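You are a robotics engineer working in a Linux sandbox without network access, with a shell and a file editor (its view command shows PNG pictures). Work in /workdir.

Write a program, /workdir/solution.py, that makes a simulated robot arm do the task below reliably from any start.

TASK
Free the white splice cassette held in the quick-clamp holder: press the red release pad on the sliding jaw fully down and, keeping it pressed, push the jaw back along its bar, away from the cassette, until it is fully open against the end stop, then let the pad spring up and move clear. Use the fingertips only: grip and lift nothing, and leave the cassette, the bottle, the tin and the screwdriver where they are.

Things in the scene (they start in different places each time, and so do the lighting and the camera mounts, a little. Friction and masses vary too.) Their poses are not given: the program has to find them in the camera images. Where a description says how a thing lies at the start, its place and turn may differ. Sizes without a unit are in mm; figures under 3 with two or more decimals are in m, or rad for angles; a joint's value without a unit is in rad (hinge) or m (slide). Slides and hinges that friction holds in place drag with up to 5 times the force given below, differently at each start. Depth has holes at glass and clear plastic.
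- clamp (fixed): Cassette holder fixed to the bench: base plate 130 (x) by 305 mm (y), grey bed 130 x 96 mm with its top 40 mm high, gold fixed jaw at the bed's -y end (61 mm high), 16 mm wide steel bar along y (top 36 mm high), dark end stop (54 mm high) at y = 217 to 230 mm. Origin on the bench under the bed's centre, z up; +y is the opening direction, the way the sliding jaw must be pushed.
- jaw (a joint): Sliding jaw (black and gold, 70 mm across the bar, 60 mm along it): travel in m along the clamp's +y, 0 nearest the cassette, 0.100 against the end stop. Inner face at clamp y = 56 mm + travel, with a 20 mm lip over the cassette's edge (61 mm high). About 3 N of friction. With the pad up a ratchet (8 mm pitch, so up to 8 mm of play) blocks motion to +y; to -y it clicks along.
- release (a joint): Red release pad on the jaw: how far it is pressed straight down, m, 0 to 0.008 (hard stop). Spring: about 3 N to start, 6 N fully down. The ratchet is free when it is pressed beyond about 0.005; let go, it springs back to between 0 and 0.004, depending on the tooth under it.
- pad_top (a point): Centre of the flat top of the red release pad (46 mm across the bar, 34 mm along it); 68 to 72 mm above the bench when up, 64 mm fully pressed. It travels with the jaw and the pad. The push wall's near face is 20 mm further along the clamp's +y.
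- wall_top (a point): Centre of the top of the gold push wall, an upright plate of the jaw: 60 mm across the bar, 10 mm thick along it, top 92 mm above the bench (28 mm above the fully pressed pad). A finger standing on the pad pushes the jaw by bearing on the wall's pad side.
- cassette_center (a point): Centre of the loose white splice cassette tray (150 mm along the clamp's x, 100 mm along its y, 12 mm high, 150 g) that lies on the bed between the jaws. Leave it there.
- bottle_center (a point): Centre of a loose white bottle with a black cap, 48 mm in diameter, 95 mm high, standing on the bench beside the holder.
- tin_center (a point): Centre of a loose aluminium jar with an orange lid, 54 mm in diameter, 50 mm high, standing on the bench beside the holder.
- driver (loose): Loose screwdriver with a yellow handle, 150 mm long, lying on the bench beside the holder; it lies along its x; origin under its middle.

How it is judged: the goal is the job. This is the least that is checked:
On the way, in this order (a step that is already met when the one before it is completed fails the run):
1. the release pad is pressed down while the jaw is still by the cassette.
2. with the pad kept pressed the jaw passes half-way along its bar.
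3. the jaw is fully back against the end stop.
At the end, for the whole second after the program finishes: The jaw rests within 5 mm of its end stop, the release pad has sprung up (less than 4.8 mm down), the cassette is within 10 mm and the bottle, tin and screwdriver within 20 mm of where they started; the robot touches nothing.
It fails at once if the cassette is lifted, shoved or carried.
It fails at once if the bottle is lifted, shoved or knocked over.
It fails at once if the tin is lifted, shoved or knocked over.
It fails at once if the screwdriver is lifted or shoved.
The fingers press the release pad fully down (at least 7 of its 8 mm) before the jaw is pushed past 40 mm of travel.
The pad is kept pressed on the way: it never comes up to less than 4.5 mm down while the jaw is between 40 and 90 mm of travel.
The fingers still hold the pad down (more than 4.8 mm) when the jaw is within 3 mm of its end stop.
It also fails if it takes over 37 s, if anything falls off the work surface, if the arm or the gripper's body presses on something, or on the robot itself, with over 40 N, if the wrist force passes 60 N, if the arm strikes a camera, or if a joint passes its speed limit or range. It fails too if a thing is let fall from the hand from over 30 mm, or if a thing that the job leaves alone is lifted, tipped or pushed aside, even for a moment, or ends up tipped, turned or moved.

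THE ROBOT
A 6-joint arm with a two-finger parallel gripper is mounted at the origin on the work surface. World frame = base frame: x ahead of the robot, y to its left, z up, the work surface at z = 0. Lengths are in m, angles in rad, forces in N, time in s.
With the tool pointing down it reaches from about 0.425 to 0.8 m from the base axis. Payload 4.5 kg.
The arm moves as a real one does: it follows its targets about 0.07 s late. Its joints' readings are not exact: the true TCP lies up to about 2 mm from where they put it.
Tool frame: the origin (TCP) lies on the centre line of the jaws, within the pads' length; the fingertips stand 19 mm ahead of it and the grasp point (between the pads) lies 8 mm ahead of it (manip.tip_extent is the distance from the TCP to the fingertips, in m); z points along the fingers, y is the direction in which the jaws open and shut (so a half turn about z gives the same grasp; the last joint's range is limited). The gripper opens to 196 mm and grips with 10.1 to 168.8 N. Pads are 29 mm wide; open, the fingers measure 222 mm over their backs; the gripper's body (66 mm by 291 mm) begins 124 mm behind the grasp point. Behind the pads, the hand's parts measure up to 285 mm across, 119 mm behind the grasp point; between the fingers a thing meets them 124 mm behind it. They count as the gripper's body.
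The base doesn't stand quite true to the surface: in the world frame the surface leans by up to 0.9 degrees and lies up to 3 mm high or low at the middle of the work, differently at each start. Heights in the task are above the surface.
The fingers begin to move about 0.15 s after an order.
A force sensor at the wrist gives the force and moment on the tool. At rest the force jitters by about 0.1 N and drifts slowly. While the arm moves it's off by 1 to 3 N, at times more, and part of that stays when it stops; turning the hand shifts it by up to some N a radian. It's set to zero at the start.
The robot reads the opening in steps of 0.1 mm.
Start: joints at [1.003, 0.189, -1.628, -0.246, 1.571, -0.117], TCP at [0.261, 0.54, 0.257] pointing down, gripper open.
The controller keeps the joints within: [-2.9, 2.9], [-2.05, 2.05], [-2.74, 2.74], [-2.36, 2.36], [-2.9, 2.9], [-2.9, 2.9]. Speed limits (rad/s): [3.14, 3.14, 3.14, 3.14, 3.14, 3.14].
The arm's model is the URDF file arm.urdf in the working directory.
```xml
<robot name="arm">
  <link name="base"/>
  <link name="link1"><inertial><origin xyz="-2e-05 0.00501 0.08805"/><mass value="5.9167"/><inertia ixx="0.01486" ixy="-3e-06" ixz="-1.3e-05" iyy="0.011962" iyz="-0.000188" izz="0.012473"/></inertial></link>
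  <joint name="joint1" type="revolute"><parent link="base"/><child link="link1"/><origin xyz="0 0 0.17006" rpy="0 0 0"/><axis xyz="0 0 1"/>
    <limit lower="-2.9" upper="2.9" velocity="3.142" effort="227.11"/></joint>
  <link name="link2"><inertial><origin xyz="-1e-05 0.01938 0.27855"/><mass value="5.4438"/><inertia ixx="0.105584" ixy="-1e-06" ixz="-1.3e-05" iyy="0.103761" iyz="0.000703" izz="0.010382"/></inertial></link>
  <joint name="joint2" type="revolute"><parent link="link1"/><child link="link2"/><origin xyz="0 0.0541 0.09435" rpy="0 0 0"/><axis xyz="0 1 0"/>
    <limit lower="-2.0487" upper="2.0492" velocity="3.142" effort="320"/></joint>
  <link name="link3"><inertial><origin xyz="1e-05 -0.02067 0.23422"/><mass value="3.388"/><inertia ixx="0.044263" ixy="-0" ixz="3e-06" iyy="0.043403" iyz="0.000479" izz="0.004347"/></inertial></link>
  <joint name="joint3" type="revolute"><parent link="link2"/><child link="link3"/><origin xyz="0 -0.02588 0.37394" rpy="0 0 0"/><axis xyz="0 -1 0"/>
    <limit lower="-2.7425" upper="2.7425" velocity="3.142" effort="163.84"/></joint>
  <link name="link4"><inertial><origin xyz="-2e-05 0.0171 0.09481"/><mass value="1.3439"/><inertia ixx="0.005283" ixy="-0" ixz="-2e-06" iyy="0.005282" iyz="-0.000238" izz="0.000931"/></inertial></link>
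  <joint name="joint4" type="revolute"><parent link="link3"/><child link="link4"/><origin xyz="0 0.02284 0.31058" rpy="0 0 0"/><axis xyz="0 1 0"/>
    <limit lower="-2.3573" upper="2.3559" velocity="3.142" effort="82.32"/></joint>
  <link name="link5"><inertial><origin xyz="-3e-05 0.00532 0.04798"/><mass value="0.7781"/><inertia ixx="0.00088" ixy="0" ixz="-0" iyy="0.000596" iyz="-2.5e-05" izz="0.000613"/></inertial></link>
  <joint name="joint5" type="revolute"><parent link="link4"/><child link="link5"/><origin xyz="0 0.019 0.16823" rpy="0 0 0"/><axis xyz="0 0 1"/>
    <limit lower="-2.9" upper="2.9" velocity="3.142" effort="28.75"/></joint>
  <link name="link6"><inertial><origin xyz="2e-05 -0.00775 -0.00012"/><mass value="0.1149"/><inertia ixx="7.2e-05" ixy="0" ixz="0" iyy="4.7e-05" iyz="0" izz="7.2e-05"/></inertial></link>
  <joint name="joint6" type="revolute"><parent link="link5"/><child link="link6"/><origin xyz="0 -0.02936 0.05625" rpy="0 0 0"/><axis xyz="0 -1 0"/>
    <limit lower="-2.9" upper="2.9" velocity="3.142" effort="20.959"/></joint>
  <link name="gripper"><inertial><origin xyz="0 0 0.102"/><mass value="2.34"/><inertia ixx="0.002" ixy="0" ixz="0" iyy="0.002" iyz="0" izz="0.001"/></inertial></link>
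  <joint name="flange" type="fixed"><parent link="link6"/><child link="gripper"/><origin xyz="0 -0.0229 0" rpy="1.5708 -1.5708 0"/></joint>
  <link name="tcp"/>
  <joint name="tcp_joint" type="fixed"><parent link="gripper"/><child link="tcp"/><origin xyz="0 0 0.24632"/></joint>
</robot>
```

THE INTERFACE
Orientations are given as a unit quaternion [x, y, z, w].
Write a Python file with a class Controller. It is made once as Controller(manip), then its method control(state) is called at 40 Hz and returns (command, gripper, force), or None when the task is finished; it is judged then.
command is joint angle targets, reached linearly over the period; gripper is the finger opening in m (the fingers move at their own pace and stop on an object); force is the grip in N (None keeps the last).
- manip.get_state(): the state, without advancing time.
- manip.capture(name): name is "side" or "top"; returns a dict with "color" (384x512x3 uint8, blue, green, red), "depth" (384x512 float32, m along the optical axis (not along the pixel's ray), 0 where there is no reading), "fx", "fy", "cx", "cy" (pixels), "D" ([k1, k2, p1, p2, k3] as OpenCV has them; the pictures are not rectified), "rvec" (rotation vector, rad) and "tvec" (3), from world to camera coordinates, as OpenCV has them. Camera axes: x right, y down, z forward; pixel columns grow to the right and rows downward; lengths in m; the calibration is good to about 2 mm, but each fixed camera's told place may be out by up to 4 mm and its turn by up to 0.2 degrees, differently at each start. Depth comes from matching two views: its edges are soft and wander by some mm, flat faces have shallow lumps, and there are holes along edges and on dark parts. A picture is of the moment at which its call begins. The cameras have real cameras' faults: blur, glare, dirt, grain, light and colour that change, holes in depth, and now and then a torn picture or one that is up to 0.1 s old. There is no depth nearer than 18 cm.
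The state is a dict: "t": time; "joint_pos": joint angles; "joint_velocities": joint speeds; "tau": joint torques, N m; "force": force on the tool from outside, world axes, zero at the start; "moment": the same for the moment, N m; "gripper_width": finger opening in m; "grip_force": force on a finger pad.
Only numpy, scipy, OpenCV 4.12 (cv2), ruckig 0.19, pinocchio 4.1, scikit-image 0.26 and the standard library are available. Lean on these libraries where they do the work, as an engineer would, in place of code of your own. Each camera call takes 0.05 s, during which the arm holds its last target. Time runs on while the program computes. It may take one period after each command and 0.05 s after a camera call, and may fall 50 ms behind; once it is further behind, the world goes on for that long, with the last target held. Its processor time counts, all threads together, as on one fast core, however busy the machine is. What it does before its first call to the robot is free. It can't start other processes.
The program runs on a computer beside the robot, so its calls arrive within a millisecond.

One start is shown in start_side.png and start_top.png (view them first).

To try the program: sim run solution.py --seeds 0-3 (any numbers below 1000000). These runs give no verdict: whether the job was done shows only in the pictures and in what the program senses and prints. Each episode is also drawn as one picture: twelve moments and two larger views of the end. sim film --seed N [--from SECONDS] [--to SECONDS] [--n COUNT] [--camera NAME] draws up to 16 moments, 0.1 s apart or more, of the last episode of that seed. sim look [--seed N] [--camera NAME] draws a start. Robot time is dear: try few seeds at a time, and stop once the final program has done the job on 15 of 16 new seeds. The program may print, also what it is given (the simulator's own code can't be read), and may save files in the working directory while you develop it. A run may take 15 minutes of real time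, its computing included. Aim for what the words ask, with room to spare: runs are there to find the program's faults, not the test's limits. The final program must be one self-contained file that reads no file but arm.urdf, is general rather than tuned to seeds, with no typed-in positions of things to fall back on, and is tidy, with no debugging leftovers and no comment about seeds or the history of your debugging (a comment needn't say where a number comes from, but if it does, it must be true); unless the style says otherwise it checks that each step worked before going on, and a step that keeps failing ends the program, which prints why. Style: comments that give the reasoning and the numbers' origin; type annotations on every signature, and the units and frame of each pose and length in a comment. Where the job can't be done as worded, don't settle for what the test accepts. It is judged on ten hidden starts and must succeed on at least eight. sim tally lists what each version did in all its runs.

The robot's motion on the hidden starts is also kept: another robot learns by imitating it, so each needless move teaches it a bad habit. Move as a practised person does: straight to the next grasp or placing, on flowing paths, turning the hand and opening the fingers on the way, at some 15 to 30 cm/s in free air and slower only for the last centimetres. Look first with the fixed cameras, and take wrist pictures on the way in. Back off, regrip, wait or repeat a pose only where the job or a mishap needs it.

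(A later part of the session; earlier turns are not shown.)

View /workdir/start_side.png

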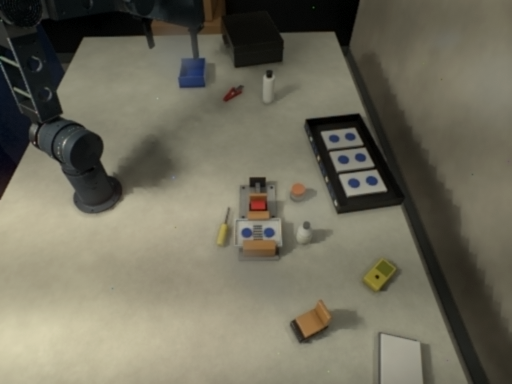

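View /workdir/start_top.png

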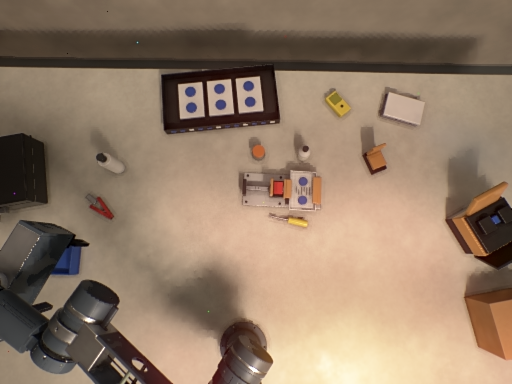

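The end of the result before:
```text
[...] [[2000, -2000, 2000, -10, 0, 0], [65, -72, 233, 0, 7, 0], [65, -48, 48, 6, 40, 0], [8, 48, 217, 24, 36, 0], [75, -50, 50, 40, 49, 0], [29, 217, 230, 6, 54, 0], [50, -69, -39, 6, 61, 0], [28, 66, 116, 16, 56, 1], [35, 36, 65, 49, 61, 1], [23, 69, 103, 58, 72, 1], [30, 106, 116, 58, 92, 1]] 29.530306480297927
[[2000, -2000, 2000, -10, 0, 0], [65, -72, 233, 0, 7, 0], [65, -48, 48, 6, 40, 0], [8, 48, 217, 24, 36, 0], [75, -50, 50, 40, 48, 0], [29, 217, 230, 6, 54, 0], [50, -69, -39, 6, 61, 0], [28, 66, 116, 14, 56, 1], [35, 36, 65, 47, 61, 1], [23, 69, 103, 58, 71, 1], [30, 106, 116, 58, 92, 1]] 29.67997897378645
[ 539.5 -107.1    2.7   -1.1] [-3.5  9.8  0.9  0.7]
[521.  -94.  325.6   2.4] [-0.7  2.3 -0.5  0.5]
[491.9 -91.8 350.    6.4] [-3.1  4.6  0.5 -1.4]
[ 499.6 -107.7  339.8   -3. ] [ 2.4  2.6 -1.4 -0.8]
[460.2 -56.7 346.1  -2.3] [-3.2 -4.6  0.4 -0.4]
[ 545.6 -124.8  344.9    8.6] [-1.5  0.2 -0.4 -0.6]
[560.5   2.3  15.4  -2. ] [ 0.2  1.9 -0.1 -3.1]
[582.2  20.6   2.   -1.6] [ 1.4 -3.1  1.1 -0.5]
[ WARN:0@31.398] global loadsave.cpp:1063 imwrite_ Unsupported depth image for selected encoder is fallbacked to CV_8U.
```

```bash
cd /workdir; cat > solution.py <<'E'
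"""Open the quick-clamp holder: press its release pad and push the jaw to the end stop.

The fixed cameras find the holder to a few mm, which is enough to land the shut
fingers on the pad. The pad's hard stop and the jaw's end stop are found by touch.

Units are m, rad, N and s. "World" is the robot's base frame. "Clamp" is the holder's
frame: origin on the bench under the bed's centre, z up, +y the opening direction.
"""
from collections import deque
from collections.abc import Generator, Iterator
from dataclasses import dataclass
from typing import Any, NamedTuple

import cv2
import numpy as np
import pinocchio as pin
from ruckig import InputParameter, Ruckig, Trajectory
from scipy.interpolate import BPoly

Array = np.ndarray
Steps = Generator[None, None, None]  # a motion: yields once per control period

PERIOD = 1 / 40  # s


class StepFailed(Exception):
    """A step did not have the effect it should have."""


# --------------------------------------------------------------------- the holder

class Part(NamedTuple):
    """A box centred on the bar; m, clamp frame, at zero jaw travel."""
    half_width: float
    y0: float
    y1: float
    z0: float
    z1: float
    slides: bool = False    # travels with the jaw
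    landmark: bool = False  # its outline is used to fit the pose


# Sizes are the task's where it gives them; the others were measured in camera pictures.
PAD = Part(0.023, 0.069, 0.103, 0.056, 0.071, slides=True, landmark=True)
WALL = Part(0.030, 0.106, 0.116, 0.056, 0.092, slides=True, landmark=True)
PARTS = (
    Part(2.0, -2.0, 2.0, -0.010, 0.0),                                    # bench
    Part(0.065, -0.072, 0.233, 0.0, 0.007),                               # base plate
    Part(0.065, -0.048, 0.048, 0.007, 0.040),                             # bed
    Part(0.008, 0.048, 0.217, 0.024, 0.036),                              # bar
    Part(0.075, -0.050, 0.050, 0.040, 0.050),                             # cassette
    Part(0.029, 0.217, 0.230, 0.007, 0.054, landmark=True),               # end stop
    Part(0.050, -0.069, -0.039, 0.007, 0.061, landmark=True),             # fixed jaw
    Part(0.028, 0.065, 0.116, 0.016, 0.056, slides=True, landmark=True),  # jaw's body
    Part(0.035, 0.036, 0.065, 0.050, 0.061, slides=True, landmark=True),  # jaw's lip
    PAD,
    WALL,
)
FULL_TRAVEL = 0.100    # m, jaw against the end stop
PAD_UP_Z = 0.072       # m, clamp z of the pad's top at its highest
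PAD_DOWN_Z = 0.064     # m, clamp z of the pad's top on its hard stop


@dataclass
class Holder:
    frame: pin.SE3  # clamp frame in the world frame
    travel: float   # m, jaw's travel along clamp +y


def clamp_frame(x: float, y: float, yaw: float, slope: Array) -> pin.SE3:
    """Clamp frame at world (x, y, 0) m, turned by yaw rad, on a bench of slope dz/d(x, y).

    The bench's height is taken as zero: it is within 3 mm of that, and the depth
    pictures' own bias is larger.
    """
    lean = pin.exp3(np.array([slope[1], -slope[0], 0.0]))
    return pin.SE3(lean @ pin.rpy.rpyToMatrix(0.0, 0.0, yaw), np.array([x, y, 0.0]))


# --------------------------------------------------------------------- perception

class View:
    """One fixed camera's picture of the still scene."""

    def __init__(self, manip: Any, name: str) -> None:
        # The median of three pictures drops a torn one and thins grain and depth holes.
        shots = [manip.capture(name) for _ in range(3)]
        self.color = self._median([s["color"] for s in shots]).astype(np.float32)
        self.depth = self._median([s["depth"] for s in shots])  # m along the optical axis
        shot = shots[0]
        self.matrix = np.array([[shot["fx"], 0, shot["cx"]], [0, shot["fy"], shot["cy"]], [0, 0, 1]])
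        self.distortion, self.rvec, self.tvec = (
            np.array(shot[key], float).ravel() for key in ("D", "rvec", "tvec"))
        self.rotation = cv2.Rodrigues(self.rvec)[0]  # world to camera
        self.centre = -self.rotation.T @ self.tvec   # m, world

    @staticmethod
    def _median(images: list[Array]) -> Array:
        a, b, c = images
        return np.maximum(np.minimum(a, b), np.minimum(np.maximum(a, b), c))

    def rays(self, u: Array, v: Array) -> Array:
        """World directions (n x 3, unit depth) through pixel columns u and rows v."""
        pixels = np.stack([u, v], -1).reshape(-1, 1, 2).astype(np.float32)
        flat = cv2.undistortPoints(pixels, self.matrix, self.distortion)[:, 0]
        return np.c_[flat, np.ones(len(flat))] @ self.rotation

    def project(self, points: Array) -> Array:
        """Pixels (n x 2) of world points (n x 3, m)."""
        return cv2.projectPoints(points, self.rvec, self.tvec, self.matrix, self.distortion)[0][:, 0]

    def relief(self) -> tuple[Array, Array]:
        """Points (n x 3, m: world x, y and height above the bench) and the bench's slope."""
        v, u = np.nonzero(self.depth)
        rays = self.rays(u, v)
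        points = self.centre + rays * self.depth[v, u, None]
        radius = np.hypot(points[:, 0], points[:, 1])
        # The bench is what lies near z = 0 (lean plus depth bias) within the arm's reach.
        bench = points[(radius > 0.3) & (radius < 0.85) & (np.abs(points[:, 2]) < 0.025)][::7]
        design = np.c_[bench[:, :2], np.ones(len(bench))]
        inliers = np.ones(len(bench), bool)
        for band in (0.012, 0.008, 0.006):  # m, narrowing to about twice the depth noise
            plane = np.linalg.lstsq(design[inliers], bench[inliers, 2], rcond=None)[0]
            inliers = np.abs(design @ plane - bench[:, 2]) < band
        height = points[:, 2] - points[:, :2] @ plane[:2] - plane[2]
        # Sliding each point along its ray to that height takes out the depth bias.
        return self.centre + rays * ((height - self.centre[2]) / rays[:, 2])[:, None], plane[:2]


def search_relief(points: Array) -> Array:
    """Rough clamp pose (world x, y in m, yaw in rad) from relief points (n x 3, m)."""
    cell, cells = 0.007, 272  # m; the map covers the arm's reach plus half a holder
    index = np.floor(points[:, :2] / cell + cells / 2).astype(int)
    # Points well above the holder's top are the arm's.
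    keep = ((index >= 0) & (index < cells)).all(1) & (points[:, 2] > -0.03) & (points[:, 2] < 0.15)
    flat = index[keep, 1] * cells + index[keep, 0]
    total, count = (
        cv2.GaussianBlur(np.bincount(flat, w, cells ** 2).reshape(cells, cells).astype(np.float32),
                         (0, 0), 0.5) for w in (points[keep, 2], None))
    # Clipped, so that tall clutter cannot outscore the holder by height alone.
    heights = np.clip(total / (count + 1e-3), 0.0, PAD.z1)

    middle, half = 0.080, 28  # m, clamp y of the holder's middle; template's half size in cells
    dy, dx = np.mgrid[-half:half + 1, -half:half + 1] * cell
    best_score, best_pose = -np.inf, np.zeros(3)
    for yaw in np.radians(np.arange(0, 360, 5)):
        cos, sin = np.cos(yaw), np.sin(yaw)
        x, y = cos * dx + sin * dy, cos * dy - sin * dx + middle
        template = np.max([p.z1 * ((np.abs(x) < p.half_width) & (y > p.y0) & (y < p.y1))
                           for p in PARTS], axis=0)
        # Zero mean over the holder and a rim of bench: flat areas score 0, a sharp match 1.
        rim = (np.abs(x) < 0.090) & (np.abs(y - middle) < 0.170)
        template = (template - template[rim].mean()) * rim
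        template = (template / np.sum(template ** 2)).astype(np.float32)
        _, score, _, corner = cv2.minMaxLoc(cv2.matchTemplate(heights, template, cv2.TM_CCORR))
        if score > best_score:
            centre = (np.array(corner) + half + 0.5 - cells / 2) * cell
            best_score, best_pose = score, np.r_[centre - middle * np.array([-sin, cos]), yaw]
    if best_score < 0.5:  # the holder scores about 0.7 with these cameras' soft depth
        raise StepFailed(f"no holder in the depth pictures (best match {best_score:.2f})")
    return best_pose


class ModelFit:
    """Fits the box model to one colour picture, to a fraction of a pixel.

    A pose is [world x (m), world y (m), yaw (rad), jaw travel (m)]. Each face's colour
    is solved for along with the pose, so nothing depends on the lighting.
    """

    FACES = 3 * len(PARTS)  # a camera sees at most one face of a box per axis
    LENS_BLUR = 0.6         # px

    def __init__(self, view: View, pose: Array, slope: Array) -> None:
        self.view, self.pose, self.slope = view, pose.copy(), slope
        frame = clamp_frame(*pose[:3], slope)
        bounds = view.project(np.array([frame.act(np.array([x, y, z])) for x in (-0.065, 0.065)
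                                        for y in (-0.085, 0.245) for z in (0.02, 0.08)]))
        u0, v0 = np.maximum(np.floor(bounds.min(0)).astype(int), 0)
        u1, v1 = np.maximum(np.ceil(bounds.max(0)).astype(int), 0)
        color = view.color[v0:v1, u0:u1]
        if color.size == 0:
            raise StepFailed("the holder is out of a camera's view")
        # Two chroma channels, which shadows hardly change, and brightness at a lower weight.
        grey = color.mean(2, keepdims=True)
        chroma = (color - grey) / (grey + 0.3 * grey.mean())
        self.image = np.dstack([chroma[..., 0], chroma[..., 2], 0.4 * grey / grey.mean()])
        # Four rays per pixel, on a rotated grid so that level edges move smoothly too.
        v, u = np.mgrid[:2 * color.shape[0], :2 * color.shape[1]]
        self.rays = view.rays(u0 + u / 2 - 0.375 + v % 2 / 4, v0 + v / 2 - 0.125 - u % 2 / 4).T

    def _faces(self, pose: Array) -> Array:
        """Index of the face that each ray meets first."""
        to_clamp = clamp_frame(*pose[:3], self.slope).inverse()
        eye = to_clamp.act(self.view.centre)
        inverse = (1 / (to_clamp.rotation @ self.rays)).astype(np.float32)
        nearest = np.full(inverse.shape[1], np.inf, np.float32)
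        faces = np.zeros(inverse.shape[1], int)
        for i, p in enumerate(PARTS):
            shift = pose[3] * p.slides
            corners = np.array([[-p.half_width, p.y0 + shift, p.z0], [p.half_width, p.y1 + shift, p.z1]])
            low, high = (corners - eye).astype(np.float32)[..., None] * inverse
            entries = np.minimum(low, high)
            entry = entries.max(0)
            hit = np.flatnonzero((entry < np.maximum(low, high).min(0)) & (entry < nearest))
            nearest[hit], faces[hit] = entry[hit], 3 * i + entries[:, hit].argmax(0)
        return faces.reshape(2 * self.image.shape[0], -1)

    def _render(self, palette: Array, faces: Array, blur: float) -> Array:
        """The model as a picture, each face painted with its row of the palette."""
        small = cv2.resize(palette.astype(np.float32)[faces], self.image.shape[1::-1],
                           interpolation=cv2.INTER_AREA)
        return cv2.GaussianBlur(small, (0, 0), blur)

    def refine(self) -> Array:
        """Gauss-Newton on the pose, from blurred (wide reach) to sharp (precise)."""
        landmarks = np.repeat([p.landmark for p in PARTS], 3)
        for smoothing in (1.5, 1.5, 1.0, 0.7, 0.3, 0.3):  # px
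            blur = float(np.hypot(self.LENS_BLUR, smoothing))
            faces = self._faces(self.pose)
            near = self._render(landmarks, faces, blur + 0.5) > 0.05
            seen = cv2.GaussianBlur(self.image, (0, 0), smoothing)[near]
            shares = self._render(np.eye(self.FACES), faces, blur)[near].astype(float)
            # A light pull to the mean colour settles the faces that are hidden or tiny.
            pull = 0.05 * np.eye(self.FACES)
            palette = seen.mean(0) + np.linalg.solve(shares.T @ shares + pull,
                                                     shares.T @ (seen - seen.mean(0)))
            residual = seen - shares @ palette
            # Cauchy weights discount glare, dirt and the details that the model lacks.
            error = np.sum(residual ** 2, axis=1)
            weight = (1 + error / (4 * np.median(error)))[:, None] ** -0.5
            shares *= weight
            recolour = np.linalg.solve(shares.T @ shares + pull, shares.T)
            columns = []
            for nudge in np.diag([0.001, 0.001, 0.01, 0.001]):  # each about a quarter pixel
                ahead, behind = (self._render(palette, self._faces(self.pose + s * nudge), blur)[near]
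                                 for s in (1, -1))
                column = weight * (ahead - behind) / (2 * nudge.sum())
                # What a change of colours could explain says nothing about the pose.
                columns.append((column - shares @ (recolour @ column)).ravel())
            self.pose += np.linalg.lstsq(np.array(columns).T, (weight * residual).ravel(), rcond=None)[0]
        return self.pose


def locate_holder(manip: Any) -> Holder:
    """Find the holder with both cameras, and check the one against the other."""
    views = [View(manip, name) for name in ("top", "side")]
    clouds, slopes = zip(*(view.relief() for view in views))
    slope = np.mean(slopes, axis=0)
    rough = np.r_[search_relief(np.vstack(clouds)), 0.004]  # the jaw starts by the cassette
    top, side = (ModelFit(view, rough, slope).refine() for view in views)
    # Each camera may be out by 8 mm (4 mm of place, and 0.2 degrees at 1.2 m).
    if np.any(np.abs(top - side) > [0.016, 0.016, np.radians(4), 0.010]):
        raise StepFailed(f"the cameras disagree about the holder: {top.round(3)}, {side.round(3)}")
    x, y, yaw, travel = (top + side) / 2
    return Holder(clamp_frame(x, y, yaw, slope), travel)


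# --------------------------------------------------------------------- motion

class Arm:
    """Kinematics of the point midway between the fingertips."""

    LIMITS = np.array([2.9, 2.05, 2.74, 2.36, 2.9, 2.9])  # rad, the controller's

    def __init__(self, tip_extent: float) -> None:
        self.model = pin.buildModelFromUrdf("arm.urdf")
        tcp = self.model.frames[self.model.getFrameId("tcp")]
        placement = tcp.placement * pin.SE3(np.eye(3), np.array([0.0, 0.0, tip_extent]))
        self.tip = self.model.addFrame(pin.Frame("tip", tcp.parentJoint, placement, pin.OP_FRAME))
        self.data = self.model.createData()

    def pose(self, joints: Array) -> pin.SE3:
        """Fingertip pose in the world frame for joint angles in rad."""
        pin.framesForwardKinematics(self.model, self.data, joints)
        return self.data.oMf[self.tip].copy()

    def solve(self, target: pin.SE3, joints: Array) -> Array:
        """Joint angles (rad), near the given ones, for a fingertip pose in the world frame."""
        for _ in range(20):
            error = pin.log6(self.pose(joints).actInv(target)).vector
            if np.linalg.norm(error) < 1e-6 and np.all(np.abs(joints) < self.LIMITS):
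                return joints
            jacobian = pin.computeFrameJacobian(self.model, self.data, joints, self.tip, pin.LOCAL)
            joints = joints + np.linalg.lstsq(jacobian, error, rcond=1e-4)[0]
        raise StepFailed(f"the arm cannot reach {target.translation.round(3)}")


def profile(length: float, speed: float, start_speed: float, end_speed: float) -> Iterator[float]:
    """Distance (m) along a path at each period, jerk-limited; speeds in m/s."""
    request = InputParameter(1)
    request.current_position, request.current_velocity = [0.0], [start_speed]
    request.target_position, request.target_velocity = [length], [end_speed]
    request.max_velocity, request.max_acceleration, request.max_jerk = [speed], [0.6], [4.0]
    trajectory = Trajectory(1)
    Ruckig(1).calculate(request, trajectory)
    for t in np.arange(PERIOD, trajectory.duration + PERIOD, PERIOD):
        yield trajectory.at_time(t)[0][0]


FINGER_HALF_WIDTH = 0.0145  # m, along the bar
WALL_GAP = 0.011
AIR_SPEED = 0.28
TOUCH_SPEED = 0.02
PRESS_FORCE = 13.0


class Controller:
    def __init__(self, manip: Any) -> None:
        self.manip = manip
        self.arm = Arm(manip.tip_extent)
        self.state = manip.get_state()
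        self.joints = np.array(self.state["joint_pos"])
        self.bias = np.zeros(3)
        self.steps = self.run()

    def control(self, state: dict[str, Any]) -> tuple[Array, float, float] | None:
        self.state = state
        try:
            next(self.steps)
        except StopIteration:
            return None
        self.joints = self.arm.solve(self.holder.frame * pin.SE3(self.turn, self.target), self.joints)
        return self.joints, 0.0, 40.0

    def tip(self):
        return self.holder.frame.actInv(self.arm.pose(np.array(self.state["joint_pos"])).translation)

    def force(self):
        return -self.holder.frame.rotation.T @ np.array(self.state["force"]) - self.bias

    def run(self):
        self.holder = locate_holder(self.manip)
        print(self.holder)
        start = self.holder.frame.actInv(self.arm.pose(self.joints))
        spot = np.array([0, WALL.y0 + self.holder.travel - WALL_GAP - FINGER_HALF_WIDTH, PAD_UP_Z + 0.012])
        p0=start.translation
        above=np.r_[spot[:2],p0[2]]
        curve=BPoly(np.array([p0,above,above,(above+spot)/2,spot])[:,None],[0,1])(np.linspace(0,1,600))
        arc=np.r_[0,np.cumsum(np.linalg.norm(np.diff(curve,axis=0),axis=1))]
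        goal=np.array([[0,1,0],[1,0,0],[0,0,-1.]])
        swing=pin.log3(start.rotation.T@goal)
        for s in profile(arc[-1],AIR_SPEED,0,TOUCH_SPEED):
            self.target=np.array([np.interp(s,arc,c) for c in curve.T])
            u=min(s/(.85*arc[-1]),1)
            self.turn=start.rotation@pin.exp3(swing*u*u*(3-2*u))
            yield
        fs=[]
        for _ in range(12):
            self.target[2]-=TOUCH_SPEED*PERIOD; fs.append(self.force()); yield
        self.bias=np.mean(fs[-5:],0)
        for _ in range(120):
            self.target[2]-=np.clip((PRESS_FORCE+self.force()[2])*.001,-.006,.006)*PERIOD; yield
        for _ in range(220):
            self.target[2]-=np.clip((PRESS_FORCE+self.force()[2])*.001,-.006,.006)*PERIOD
            f=self.force()[1]
            if f>24: break
            self.target[1]+=(.04 if self.target[1]<.172 else .008)*PERIOD
            yield
        for _ in range(12): yield
        for _ in range(30):
            self.target[1]-=np.clip((self.force()[1]-1)*.001,0,.01)*PERIOD; yield
        z=self.target[2]
        for s in profile(.08,.15,0,0):
            self.target[2]=z+s; yield
        for _ in range(8): yield
E
cat > dev/mk.sh <<'E'
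cd /workdir; cat solution.py > dev/t.py; cat >> dev/t.py <<'F'

import pickle,time
_C=Controller
class _M:
    def __init__(s,m): s.m=m; s.caps=[]; s.tip_extent=m.tip_extent
    def get_state(s): return s.m.get_state()
    def capture(s,n):
        c=s.m.capture(n); s.caps.append((n,c)); return c
class Controller(_C):
    def __init__(s,m):
        super().__init__(_M(m)); s.log=[]
    def control(s,st):
        r=super().control(st)
        try: s.log.append(np.r_[st['t'],s.target,s.tip(),s.force(),st['gripper_width'],st['joint_velocities']])
        except AttributeError: pass
        if r is None:
            n='/workdir/dev/run_%d.pkl'%int(time.time()*1000); print(n,s.holder.frame.translation.round(4),round(s.holder.travel,4))
            pickle.dump({'log':np.array(s.log),'caps':s.manip.caps},open(n,'wb'))
        return r
F
E
cat > dev/show.py <<'E'
import pickle,glob,sys,numpy as np
np.set_printoptions(suppress=True,linewidth=200,threshold=99999)
L=pickle.load(open(sorted(glob.glob('/workdir/dev/run_*'))[int(sys.argv[1])],'rb'))['log'][:,:11]
print((L*[1,1e3,1e3,1e3,1e3,1e3,1e3,1,1,1,1e3]).round(2)[::int(sys.argv[2])])
E
sh dev/mk.sh; sim run dev/t.py --seeds 0; python3 dev/show.py -1 3; ls pics
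```

```text
seed 0: ran (16.2 s, 1.05 s of it while the program computed)
  peaks (forces smoothed over 0.04 s; joint_speed as a share of its limit): {'wrist_N': 30.97, 'joint_speed': 0.3}
  printed:
    Holder(frame=SE3(array([[ 0.94223863,  0.33493642,  0.00198894,  0.49774058],[-0.33490074,  0.9421986 , -0.01016298, -0.10847824],[-0.00527793,  0.00890986,  0.99994638,  0. ],[ 0. ,  0. ,  0. ,  1. ]])), travel=np.float64(0.0012088526345060881))
    /workdir/dev/run_1799215383457.pkl [ 0.4977 -0.1085  0.    ] 0.0012
seed 0 drawn, picture: /workdir/pics/film_9_0.png
1 run
[[   0.   -441.25  533.59  230.88 -441.25  533.6   230.88    0.      0.      0.    196.53]
 [   1.42 -440.79  533.12  230.88 -441.25  533.6   230.92   -0.05   -0.27   -0.14  196.53]
 [   1.5  -438.76  531.05  230.88 -441.11  533.13  230.83    0.71   -1.06   -0.    196.53]
 [   1.58 -434.44  526.62  230.88 -439.54  531.14  230.63    1.81   -1.17    0.3   187.44]
 [   1.65 -427.76  519.78  230.88 -435.63  527.18  230.61    1.01   -2.26   -0.61  172.39]
 [   1.72 -418.72  510.53  230.88 -429.27  520.86  230.7     1.06   -2.38    0.76  156.15]
 [   1.8  -407.33  498.85  230.88 -420.54  512.07  230.77    2.32   -1.45    0.62  139.46]
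 [   1.88 -393.84  485.04  230.88 -409.52  500.88  230.81    0.59   -1.16    0.14  122.92]
 [   1.95 -379.31  470.16  230.87 -396.41  487.52  230.85   -1.26   -1.47    1.12  106.24]
 [   2.02 -364.64  455.14  230.85 -382.03  472.86  230.9    -0.78   -1.06    1.12   89.55]
 [   2.1  -349.96  440.11  230.83 -367.3   457.83  230.93    0.73   -0.05   -1.16   73.01]
 [   2.17 -335.29  425.09  230.8  -352.54  442.75  230.93    1.97    0.4     0.07   56.32]
 [   2.25 -320.62  410.06  230.75 -337.82  427.68  230.92   -0.63   -0.18   -1.39   39.63]
 [   2.33 -305.95  395.04  230.69 -323.16  412.65  230.88    0.53   -1.72   -0.66   22.95]
 [   2.4  -291.28  380.01  230.61 -308.43  397.75  230.93    0.12    0.22    1.53    7.  ]
 [   2.48 -276.61  364.99  230.51 -293.63  382.96  231.06    1.45   -0.4     0.23    1.49]
 [   2.55 -261.94  349.96  230.38 -278.92  367.98  231.03    0.48    0.03    0.1     0.45]
 [   2.62 -247.27  334.94  230.21 -264.27  352.93  230.89   -0.29    0.52    0.25    0.45]
 [   2.7  -232.6   319.91  230.   -249.61  337.88  230.73    0.95   -1.18    1.71    0.45]
 [   2.78 -217.93  304.89  229.74 -234.95  322.84  230.53   -0.68   -1.52    2.54    0.45]
 [   2.85 -203.26  289.86  229.42 -220.29  307.8   230.28   -0.87    1.28   -1.06    0.45]
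 [   2.92 -188.59  274.84  229.02 -205.68  292.72  229.94   -1.8    -0.34    0.36    0.45]
 [   3.   -173.92  259.82  228.52 -191.25  277.51  229.36    0.57    2.98   -0.88    0.45]
 [   3.08 -159.25  244.8   227.92 -176.76  262.37  228.74    0.68   -2.02   -0.99    0.45]
 [   3.15 -144.59  229.79  227.16 -162.11  247.37  228.7     0.02   -0.41    0.4     0.45]
 [   3.22 -129.94  214.78  226.22 -147.64  232.26  227.98   -0.09    2.09   -0.87    0.45]
 [   3.3  -115.29  199.78  225.05 -133.35  217.08  226.69   -0.15    0.91    0.81    0.45]
 [   3.38 -100.65  184.79  223.56 -118.76  202.09  225.55    0.93    1.49    0.82    0.45]
 [   3.45  -86.04  169.83  221.65 -104.14  187.14  224.18    1.16    0.34   -1.85    0.45]
 [   3.52  -71.48  154.91  219.15  -89.55  172.2   222.39   -0.66   -0.36    1.18    0.45]
 [   3.6   -57.    140.08  215.79  -74.98  157.3   220.05    1.69    0.38    1.9     0.45]
 [   3.68  -42.7   125.44  211.09  -60.47  142.48  216.93    1.63    1.56   -0.37    0.45]
 [   3.75  -28.86  111.27  204.17  -46.1   127.84  212.6     0.39    0.23   -0.21    0.45]
 [   3.82  -16.3    98.4   193.46  -32.06  113.61  206.28   -1.98    0.22   -1.81    0.45]
 [   3.9    -6.98   88.86  177.41  -18.64  100.63  197.07   -1.53    1.96   -0.58    0.45]
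 [   3.98   -2.26   84.02  157.69   -8.08   90.46  182.74   -1.22    2.57   -1.98    0.45]
 [   4.05   -0.58   82.3   138.05   -2.47   84.49  163.59   -1.57    1.63   -0.91    0.45]
 [   4.12   -0.12   81.83  120.96   -0.57   81.99  143.4    -1.16    2.97    1.72    0.45]
 [   4.2    -0.02   81.73  107.23   -0.23   81.24  125.39   -1.29    1.14    0.22    0.45]
 [   4.28   -0.     81.71   96.87   -0.23   81.07  110.82   -0.08    0.2     0.51    0.45]
 [   4.35   -0.     81.71   89.89   -0.22   80.96   99.74    0.09    0.99    2.78    0.45]
 [   4.42   -0.     81.71   86.09   -0.21   80.89   92.06    1.31    0.24    1.77    0.45]
 [   4.5    -0.     81.71   84.19   -0.08   80.87   87.6     0.32    0.13    1.17    0.45]
 [   4.58    0.     81.71   83.      0.17   80.97   85.39    0.56   -0.06    0.83    0.45]
 [   4.65    0.     81.71   81.5     0.41   81.07   84.08    0.34    0.08    0.04    0.45]
 [   4.72    0.     81.71   80.      0.43   81.24   82.51    0.42   -0.06   -0.13    0.45]
 [   4.8     0.     81.71   78.5     0.3    81.37   80.79    0.74    0.35    0.52    0.45]
 [   4.88    0.     81.71   77.7     0.19   81.49   79.11   -0.24    0.18    0.31    0.45]
 [   4.95    0.     81.71   77.25    0.02   81.55   77.92   -0.04   -0.63    0.52    0.45]
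 [   5.03    0.     81.71   76.8     0.04   81.62   77.4     0.09   -0.33    0.37    0.45]
 [   5.1     0.     81.71   76.35    0.07   81.67   76.97    0.33   -0.18    0.39    0.45]
 [   5.18    0.     81.71   75.9     0.06   81.69   76.51    0.14    0.46    0.09    0.45]
 [   5.25    0.     81.71   75.45    0.04   81.7    76.04   -0.02    0.58   -0.26    0.45]
 [   5.32    0.     81.71   75.      0.03   81.71   75.57   -0.02   -0.24    0.36    0.45]
 [   5.4     0.     81.71   74.55    0.02   81.71   75.1     0.37   -0.49    0.36    0.45]
 [   5.48    0.     81.71   74.1     0.01   81.71   74.64    0.11   -0.12   -0.18    0.45]
 [   5.55    0.     81.71   73.65    0.     81.71   74.18   -0.1    -0.23   -0.52    0.45]
 [   5.62    0.     81.71   73.2     0.01   81.71   73.73    0.27   -0.35   -0.08    0.45]
 [   5.7     0.     81.71   72.75    0.     81.71   73.28    0.06   -0.05   -0.07    0.45]
 [   5.78    0.     81.71   72.3     0.     81.71   72.83   -0.27   -0.04   -0.3     0.45]
 [   5.85    0.     81.71   71.85    0.     81.71   72.38   -0.18   -0.3     0.14    0.45]
 [   5.92    0.     81.71   71.4     0.     81.71   71.93   -0.45   -0.38   -0.41    0.45]
 [   6.      0.     81.71   70.95    0.08   81.72   71.56    0.84   -0.45   -2.75    0.45]
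 [   6.08    0.     81.71   70.5     0.13   81.74   71.22    2.32   -0.14   -3.92    0.45]
 [   6.15    0.     81.71   70.05    0.13   81.74   70.78    2.16   -0.1    -3.86    0.45]
 [   6.22    0.     81.71   69.6     0.13   81.74   70.32    2.17    0.41   -3.94    0.45]
 [   6.3     0.     81.71   69.15    0.13   81.74   69.85    2.27    0.23   -4.16    0.45]
 [   6.38    0.     81.71   68.7     0.13   81.75   69.39    1.74   -0.25   -4.15    0.45]
 [   6.45    0.     81.71   68.25    0.13   81.75   68.93    2.12   -0.28   -4.61    0.45]
 [   6.52    0.     81.71   67.8     0.13   81.75   68.47    2.21    0.25   -4.77    0.45]
 [   6.6     0.     81.71   67.35    0.13   81.75   68.01    2.09    0.09   -5.12    0.45]
 [   6.68    0.     81.71   66.9     0.14   81.75   67.57    2.2    -0.35   -5.52    0.45]
 [   6.75    0.     81.71   66.45    0.14   81.75   67.13    2.25   -0.38   -5.62    0.45]
 [   6.82    0.     81.71   66.      0.15   81.75   66.69    2.35   -0.36   -5.62    0.45]
 [   6.9     0.     81.71   65.86    0.33   81.88   66.51    7.47    0.36  -13.67    0.45]
 [   6.98    0.     81.71   66.03    0.38   81.92   66.47    8.94    0.64  -15.28    0.45]
 [   7.05    0.     81.71   66.19    0.38   81.92   66.47    8.77    0.86  -15.31    0.45]
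 [   7.12    0.     81.71   66.36    0.39   81.92   66.47    8.87    0.96  -15.2     0.45]
 [   7.2     0.     81.71   66.52    0.37   81.92   66.47    8.76    0.53  -15.49    0.45]
 [   7.28    0.     81.71   66.77    0.34   81.92   66.45    7.64    0.09  -16.63    0.45]
 [   7.35    0.     81.71   66.92    0.25   81.9    66.5     5.23    0.19  -13.89    0.45]
 [   7.42    0.     81.71   66.85    0.2    81.89   66.53    3.93    0.64  -11.6     0.45]
 [   7.5     0.     81.71   66.75    0.2    81.89   66.53    3.66    0.79  -11.76    0.45]
 [   7.58    0.     81.71   66.66    0.2    81.89   66.53    3.79    0.58  -11.7     0.45]
 [   7.65    0.     81.71   66.56    0.2    81.89   66.53    3.73    0.72  -11.8     0.45]
 [   7.72    0.     81.71   66.47    0.2    81.89   66.53    3.86    0.77  -11.75    0.45]
 [   7.8     0.     81.71   66.37    0.21   81.89   66.53    3.66    0.48  -11.68    0.45]
 [   7.88    0.     83.71   66.22    0.23   81.89   66.54    4.19    1.18  -10.75    0.45]
 [   7.95    0.     86.71   66.11    0.21   82.2    66.42    4.6     8.31  -12.37    0.45]
 [   8.02    0.     89.71   66.12    0.52   83.27   66.39    3.34   11.42  -11.65    0.45]
 [   8.1     0.     92.71   65.78    0.81   86.5    66.53    0.06    6.37   -8.29    0.45]
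 [   8.18    0.     95.71   65.64    0.95   89.34   66.36    4.69   12.14  -15.      0.45]
 [   8.25    0.     98.71   65.95    1.01   92.14   66.33    6.69   12.65  -16.46    0.45]
 [   8.32    0.    101.71   65.93    0.94   95.04   66.38    2.47   13.21  -11.73    0.45]
 [   8.4     0.    104.71   65.86    0.94   97.95   66.36    3.93   12.35  -13.01    0.45]
 [   8.48    0.    107.71   65.94    0.95  100.96   66.34    5.49   12.44  -14.32    0.45]
 [   8.55    0.    110.71   65.93    0.93  103.95   66.35    4.08   12.04  -12.34    0.45]
 [   8.62    0.    113.71   65.88    0.93  106.95   66.35    4.5    13.21  -12.77    0.45]
 [   8.7     0.    116.71   65.95    0.93  109.97   66.33    5.69   12.61  -14.78    0.45]
 [   8.78    0.    119.71   66.02    0.91  112.96   66.35    3.33   11.57  -12.84    0.45]
 [   8.85    0.    122.71   65.93    0.89  115.94   66.34    5.29   11.82  -12.09    0.45]
 [   8.93    0.    125.71   66.      0.91  118.96   66.32    6.56   12.39  -15.27    0.45]
 [   9.      0.    128.71   66.11    0.89  121.96   66.33    5.27   12.81  -14.08    0.45]
 [   9.07    0.    131.71   66.07    0.85  124.92   66.34    4.26   12.83  -12.24    0.45]
 [   9.15    0.    134.71   66.06    0.86  127.92   66.33    4.77   11.82  -13.48    0.45]
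 [   9.22    0.    137.71   66.09    0.86  130.93   66.33    5.81   12.43  -12.87    0.45]
 [   9.3     0.    140.71   66.13    0.85  133.93   66.32    5.22   12.34  -12.9     0.45]
 [   9.38    0.    143.71   66.12    0.83  136.91   66.32    5.04   11.83  -13.07    0.45]
 [   9.45    0.    146.71   66.18    0.83  139.92   66.32    5.66   11.97  -13.71    0.45]
 [   9.52    0.    149.71   66.16    0.81  142.91   66.32    4.94   11.84  -12.13    0.45]
 [   9.6     0.    152.71   66.18    0.82  145.91   66.31    4.8    12.38  -14.67    0.45]
 [   9.68    0.    155.71   66.26    0.8   148.91   66.31    5.02   12.8   -13.98    0.45]
 [   9.75    0.    158.71   66.2     0.78  151.89   66.32    4.88   12.66  -12.29    0.45]
 [   9.82    0.    161.71   66.22    0.79  154.9    66.3     5.59   11.76  -13.77    0.45]
 [   9.9     0.    164.71   66.28    0.78  157.91   66.3     6.78   11.94  -13.09    0.45]
 [   9.98    0.    167.71   66.26    0.76  160.89   66.31    6.78   12.34  -12.74    0.45]
 [  10.05    0.    170.71   66.23    0.76  163.89   66.29    6.94   11.21  -13.23    0.45]
 [  10.12    0.    172.91   66.3     0.76  166.91   66.29    6.63   11.02  -13.57    0.45]
 [  10.2     0.    173.51   66.27    0.74  169.38   66.3     5.51   10.74  -11.89    0.45]
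 [  10.28    0.    174.11   66.26    0.74  170.3    66.29    6.     12.32  -13.34    0.45]
 [  10.35    0.    174.71   66.3     0.74  170.91   66.29    5.86   12.32  -13.16    0.45]
 [  10.42    0.    175.31   66.31    0.74  171.48   66.3     5.48   11.76  -13.01    0.45]
 [  10.5     0.    175.91   66.31    0.73  172.06   66.29    5.8    11.67  -13.35    0.45]
 [  10.58    0.    176.51   66.32    0.73  172.66   66.29    6.07   11.94  -13.27    0.45]
 [  10.65    0.    177.11   66.34    0.73  173.25   66.29    5.41   11.9   -13.19    0.45]
 [  10.72    0.    177.71   66.34    0.72  173.85   66.3     5.4    12.    -12.92    0.45]
 [  10.8     0.    178.31   66.34    0.72  174.44   66.29    5.9    12.26  -12.88    0.45]
 [  10.88    0.    178.91   66.34    0.72  175.04   66.29    5.95   11.93  -13.1     0.45]
 [  10.95    0.    179.51   66.33    0.72  175.65   66.29    5.68   11.77  -12.86    0.45]
 [  11.02    0.    180.11   66.32    0.72  176.25   66.29    5.9    11.88  -13.14    0.45]
 [  11.1     0.    180.71   66.31    0.73  176.85   66.29    6.08   12.3   -12.89    0.45]
 [  11.18    0.    181.31   66.31    0.73  177.46   66.29    6.94   12.05  -12.85    0.45]
 [  11.25    0.    181.91   66.32    0.73  178.07   66.28    6.68   11.9   -13.28    0.45]
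 [  11.32    0.    182.51   66.33    0.72  178.67   66.29    7.     12.33  -12.97    0.45]
 [  11.4     0.    183.11   66.32    0.72  179.26   66.29    6.55   12.15  -12.97    0.45]
 [  11.48    0.    183.71   66.29    0.72  179.86   66.28    6.57   11.94  -12.48    0.45]
 [  11.55    0.    184.31   66.3     0.72  180.51   66.28    6.79   11.62  -13.61    0.45]
 [  11.62    0.    184.91   66.35    0.72  181.13   66.28    6.77   11.95  -13.76    0.45]
 [  11.7     0.    185.51   66.36    0.7   181.71   66.29    5.97   12.06  -12.67    0.45]
 [  11.78    0.    186.11   66.35    0.71  182.29   66.29    5.75   11.96  -13.01    0.45]
 [  11.85    0.    186.71   66.36    0.7   182.89   66.28    6.07   12.11  -13.12    0.45]
 [  11.92    0.    187.31   66.35    0.7   183.5    66.28    5.59   11.93  -13.1     0.45]
 [  12.      0.    187.91   66.33    0.71  184.1    66.28    5.81   11.9   -12.86    0.45]
 [  12.08    0.    188.51   66.33    0.7   184.71   66.28    6.24   11.53  -13.15    0.45]
 [  12.15    0.    189.11   66.35    0.71  185.31   66.27    5.91   11.71  -13.29    0.45]
 [  12.22    0.    189.71   66.37    0.7   185.91   66.28    6.41   11.65  -13.21    0.45]
 [  12.3     0.    190.31   66.35    0.7   186.5    66.28    6.63   11.55  -12.72    0.45]
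 [  12.38    0.    190.91   66.38    0.69  187.03   66.26    7.31   14.79  -13.84    0.45]
 [  12.45    0.    191.51   66.69    0.73  187.06   66.23   10.23   18.07  -17.81    0.45]
 [  12.52    0.    192.11   66.93    0.7   187.04   66.27    8.6    19.01  -15.01    0.45]
 [  12.6     0.    192.71   67.03    0.69  187.03   66.29    8.07   20.65  -14.64    0.45]
 [  12.68    0.    193.31   67.24    0.7   187.05   66.28   10.14   23.51  -16.27    0.45]
 [  12.75    0.    193.31   67.33    0.69  187.03   66.3     9.95   24.68  -15.62    0.45]
 [  12.82    0.    193.31   67.33    0.68  187.03   66.31    9.17   24.22  -14.79    0.45]
 [  12.9     0.    193.31   67.33    0.68  187.03   66.31    9.18   24.11  -14.94    0.45]
 [  12.98    0.    193.31   67.33    0.68  187.03   66.31    9.2    24.19  -14.75    0.45]
 [  13.05    0.    192.56   67.33    0.68  187.03   66.31    9.17   24.3   -14.81    0.45]
 [  13.12    0.    191.81   67.33    0.69  187.     66.31   10.17   22.32  -15.32    0.45]
 [  13.2     0.    191.06   67.33    0.69  187.     66.29    9.6    19.67  -17.87    0.45]
 [  13.28    0.    190.31   67.33    0.67  186.99   66.29    7.98   17.06  -15.18    0.45]
 [  13.35    0.    189.56   67.33    0.63  186.97   66.32    4.57   13.59  -12.02    0.45]
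 [  13.42    0.    188.84   67.33    0.58  186.95   66.36    1.73    9.79   -8.52    0.45]
 [  13.5     0.    188.31   67.33    0.56  186.94   66.43    0.5     7.2    -6.88    0.45]
 [  13.58    0.    187.94   67.33    0.5   186.96   66.49   -0.76    5.5    -5.4     0.45]
 [  13.65    0.    187.65   67.33    0.48  186.94   66.56   -0.84    4.52   -5.45    0.45]
 [  13.72    0.    187.41   67.33    0.47  186.91   66.63   -0.88    4.05   -5.5     0.45]
 [  13.8     0.    187.41   67.61    0.47  186.89   66.69   -1.23    3.63   -5.57    0.45]
 [  13.88    0.    187.41   69.58    0.53  186.9    66.97   -0.19    3.46   -5.24    0.45]
 [  13.95    0.    187.41   74.64    0.23  186.91   68.37   -2.35    2.56   -3.97    0.45]
 [  14.02    0.    187.41   82.99   -0.46  187.07   72.43   -0.7     2.51    1.71    0.45]
 [  14.1     0.    187.41   93.59   -1.95  187.12   78.94    1.04    0.67    1.54    0.45]
 [  14.18    0.    187.41  104.83   -1.94  187.21   89.05    0.84    0.58    1.48    0.45]
 [  14.25    0.    187.41  116.08   -1.6   187.63  100.57   -0.72   -0.37    0.49    0.45]
 [  14.32    0.    187.41  127.13   -1.31  187.96  112.23    0.04   -0.85    0.23    0.45]
 [  14.4     0.    187.41  136.68   -1.23  188.01  123.39   -1.34    1.04   -0.1     0.45]
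 [  14.48    0.    187.41  143.24   -1.06  188.09  133.43   -0.07   -0.49   -1.44    0.45]
 [  14.55    0.    187.41  146.48   -0.88  188.15  140.86   -0.32   -0.48   -0.98    0.45]
 [  14.62    0.    187.41  147.3    -0.72  188.12  145.02   -0.16    0.17   -0.89    0.45]
 [  14.7     0.    187.41  147.33   -0.66  188.    146.41   -0.23   -0.51   -0.12    0.45]
 [  14.78    0.    187.41  147.33   -0.7   187.85  146.5    -0.2    -0.48    0.28    0.45]
 [  14.85    0.    187.41  147.33   -0.65  187.76  146.54   -0.03   -0.3     0.45    0.45]]
film_9_0.png
look_2.png
```

View /workdir/pics/film_9_0.png

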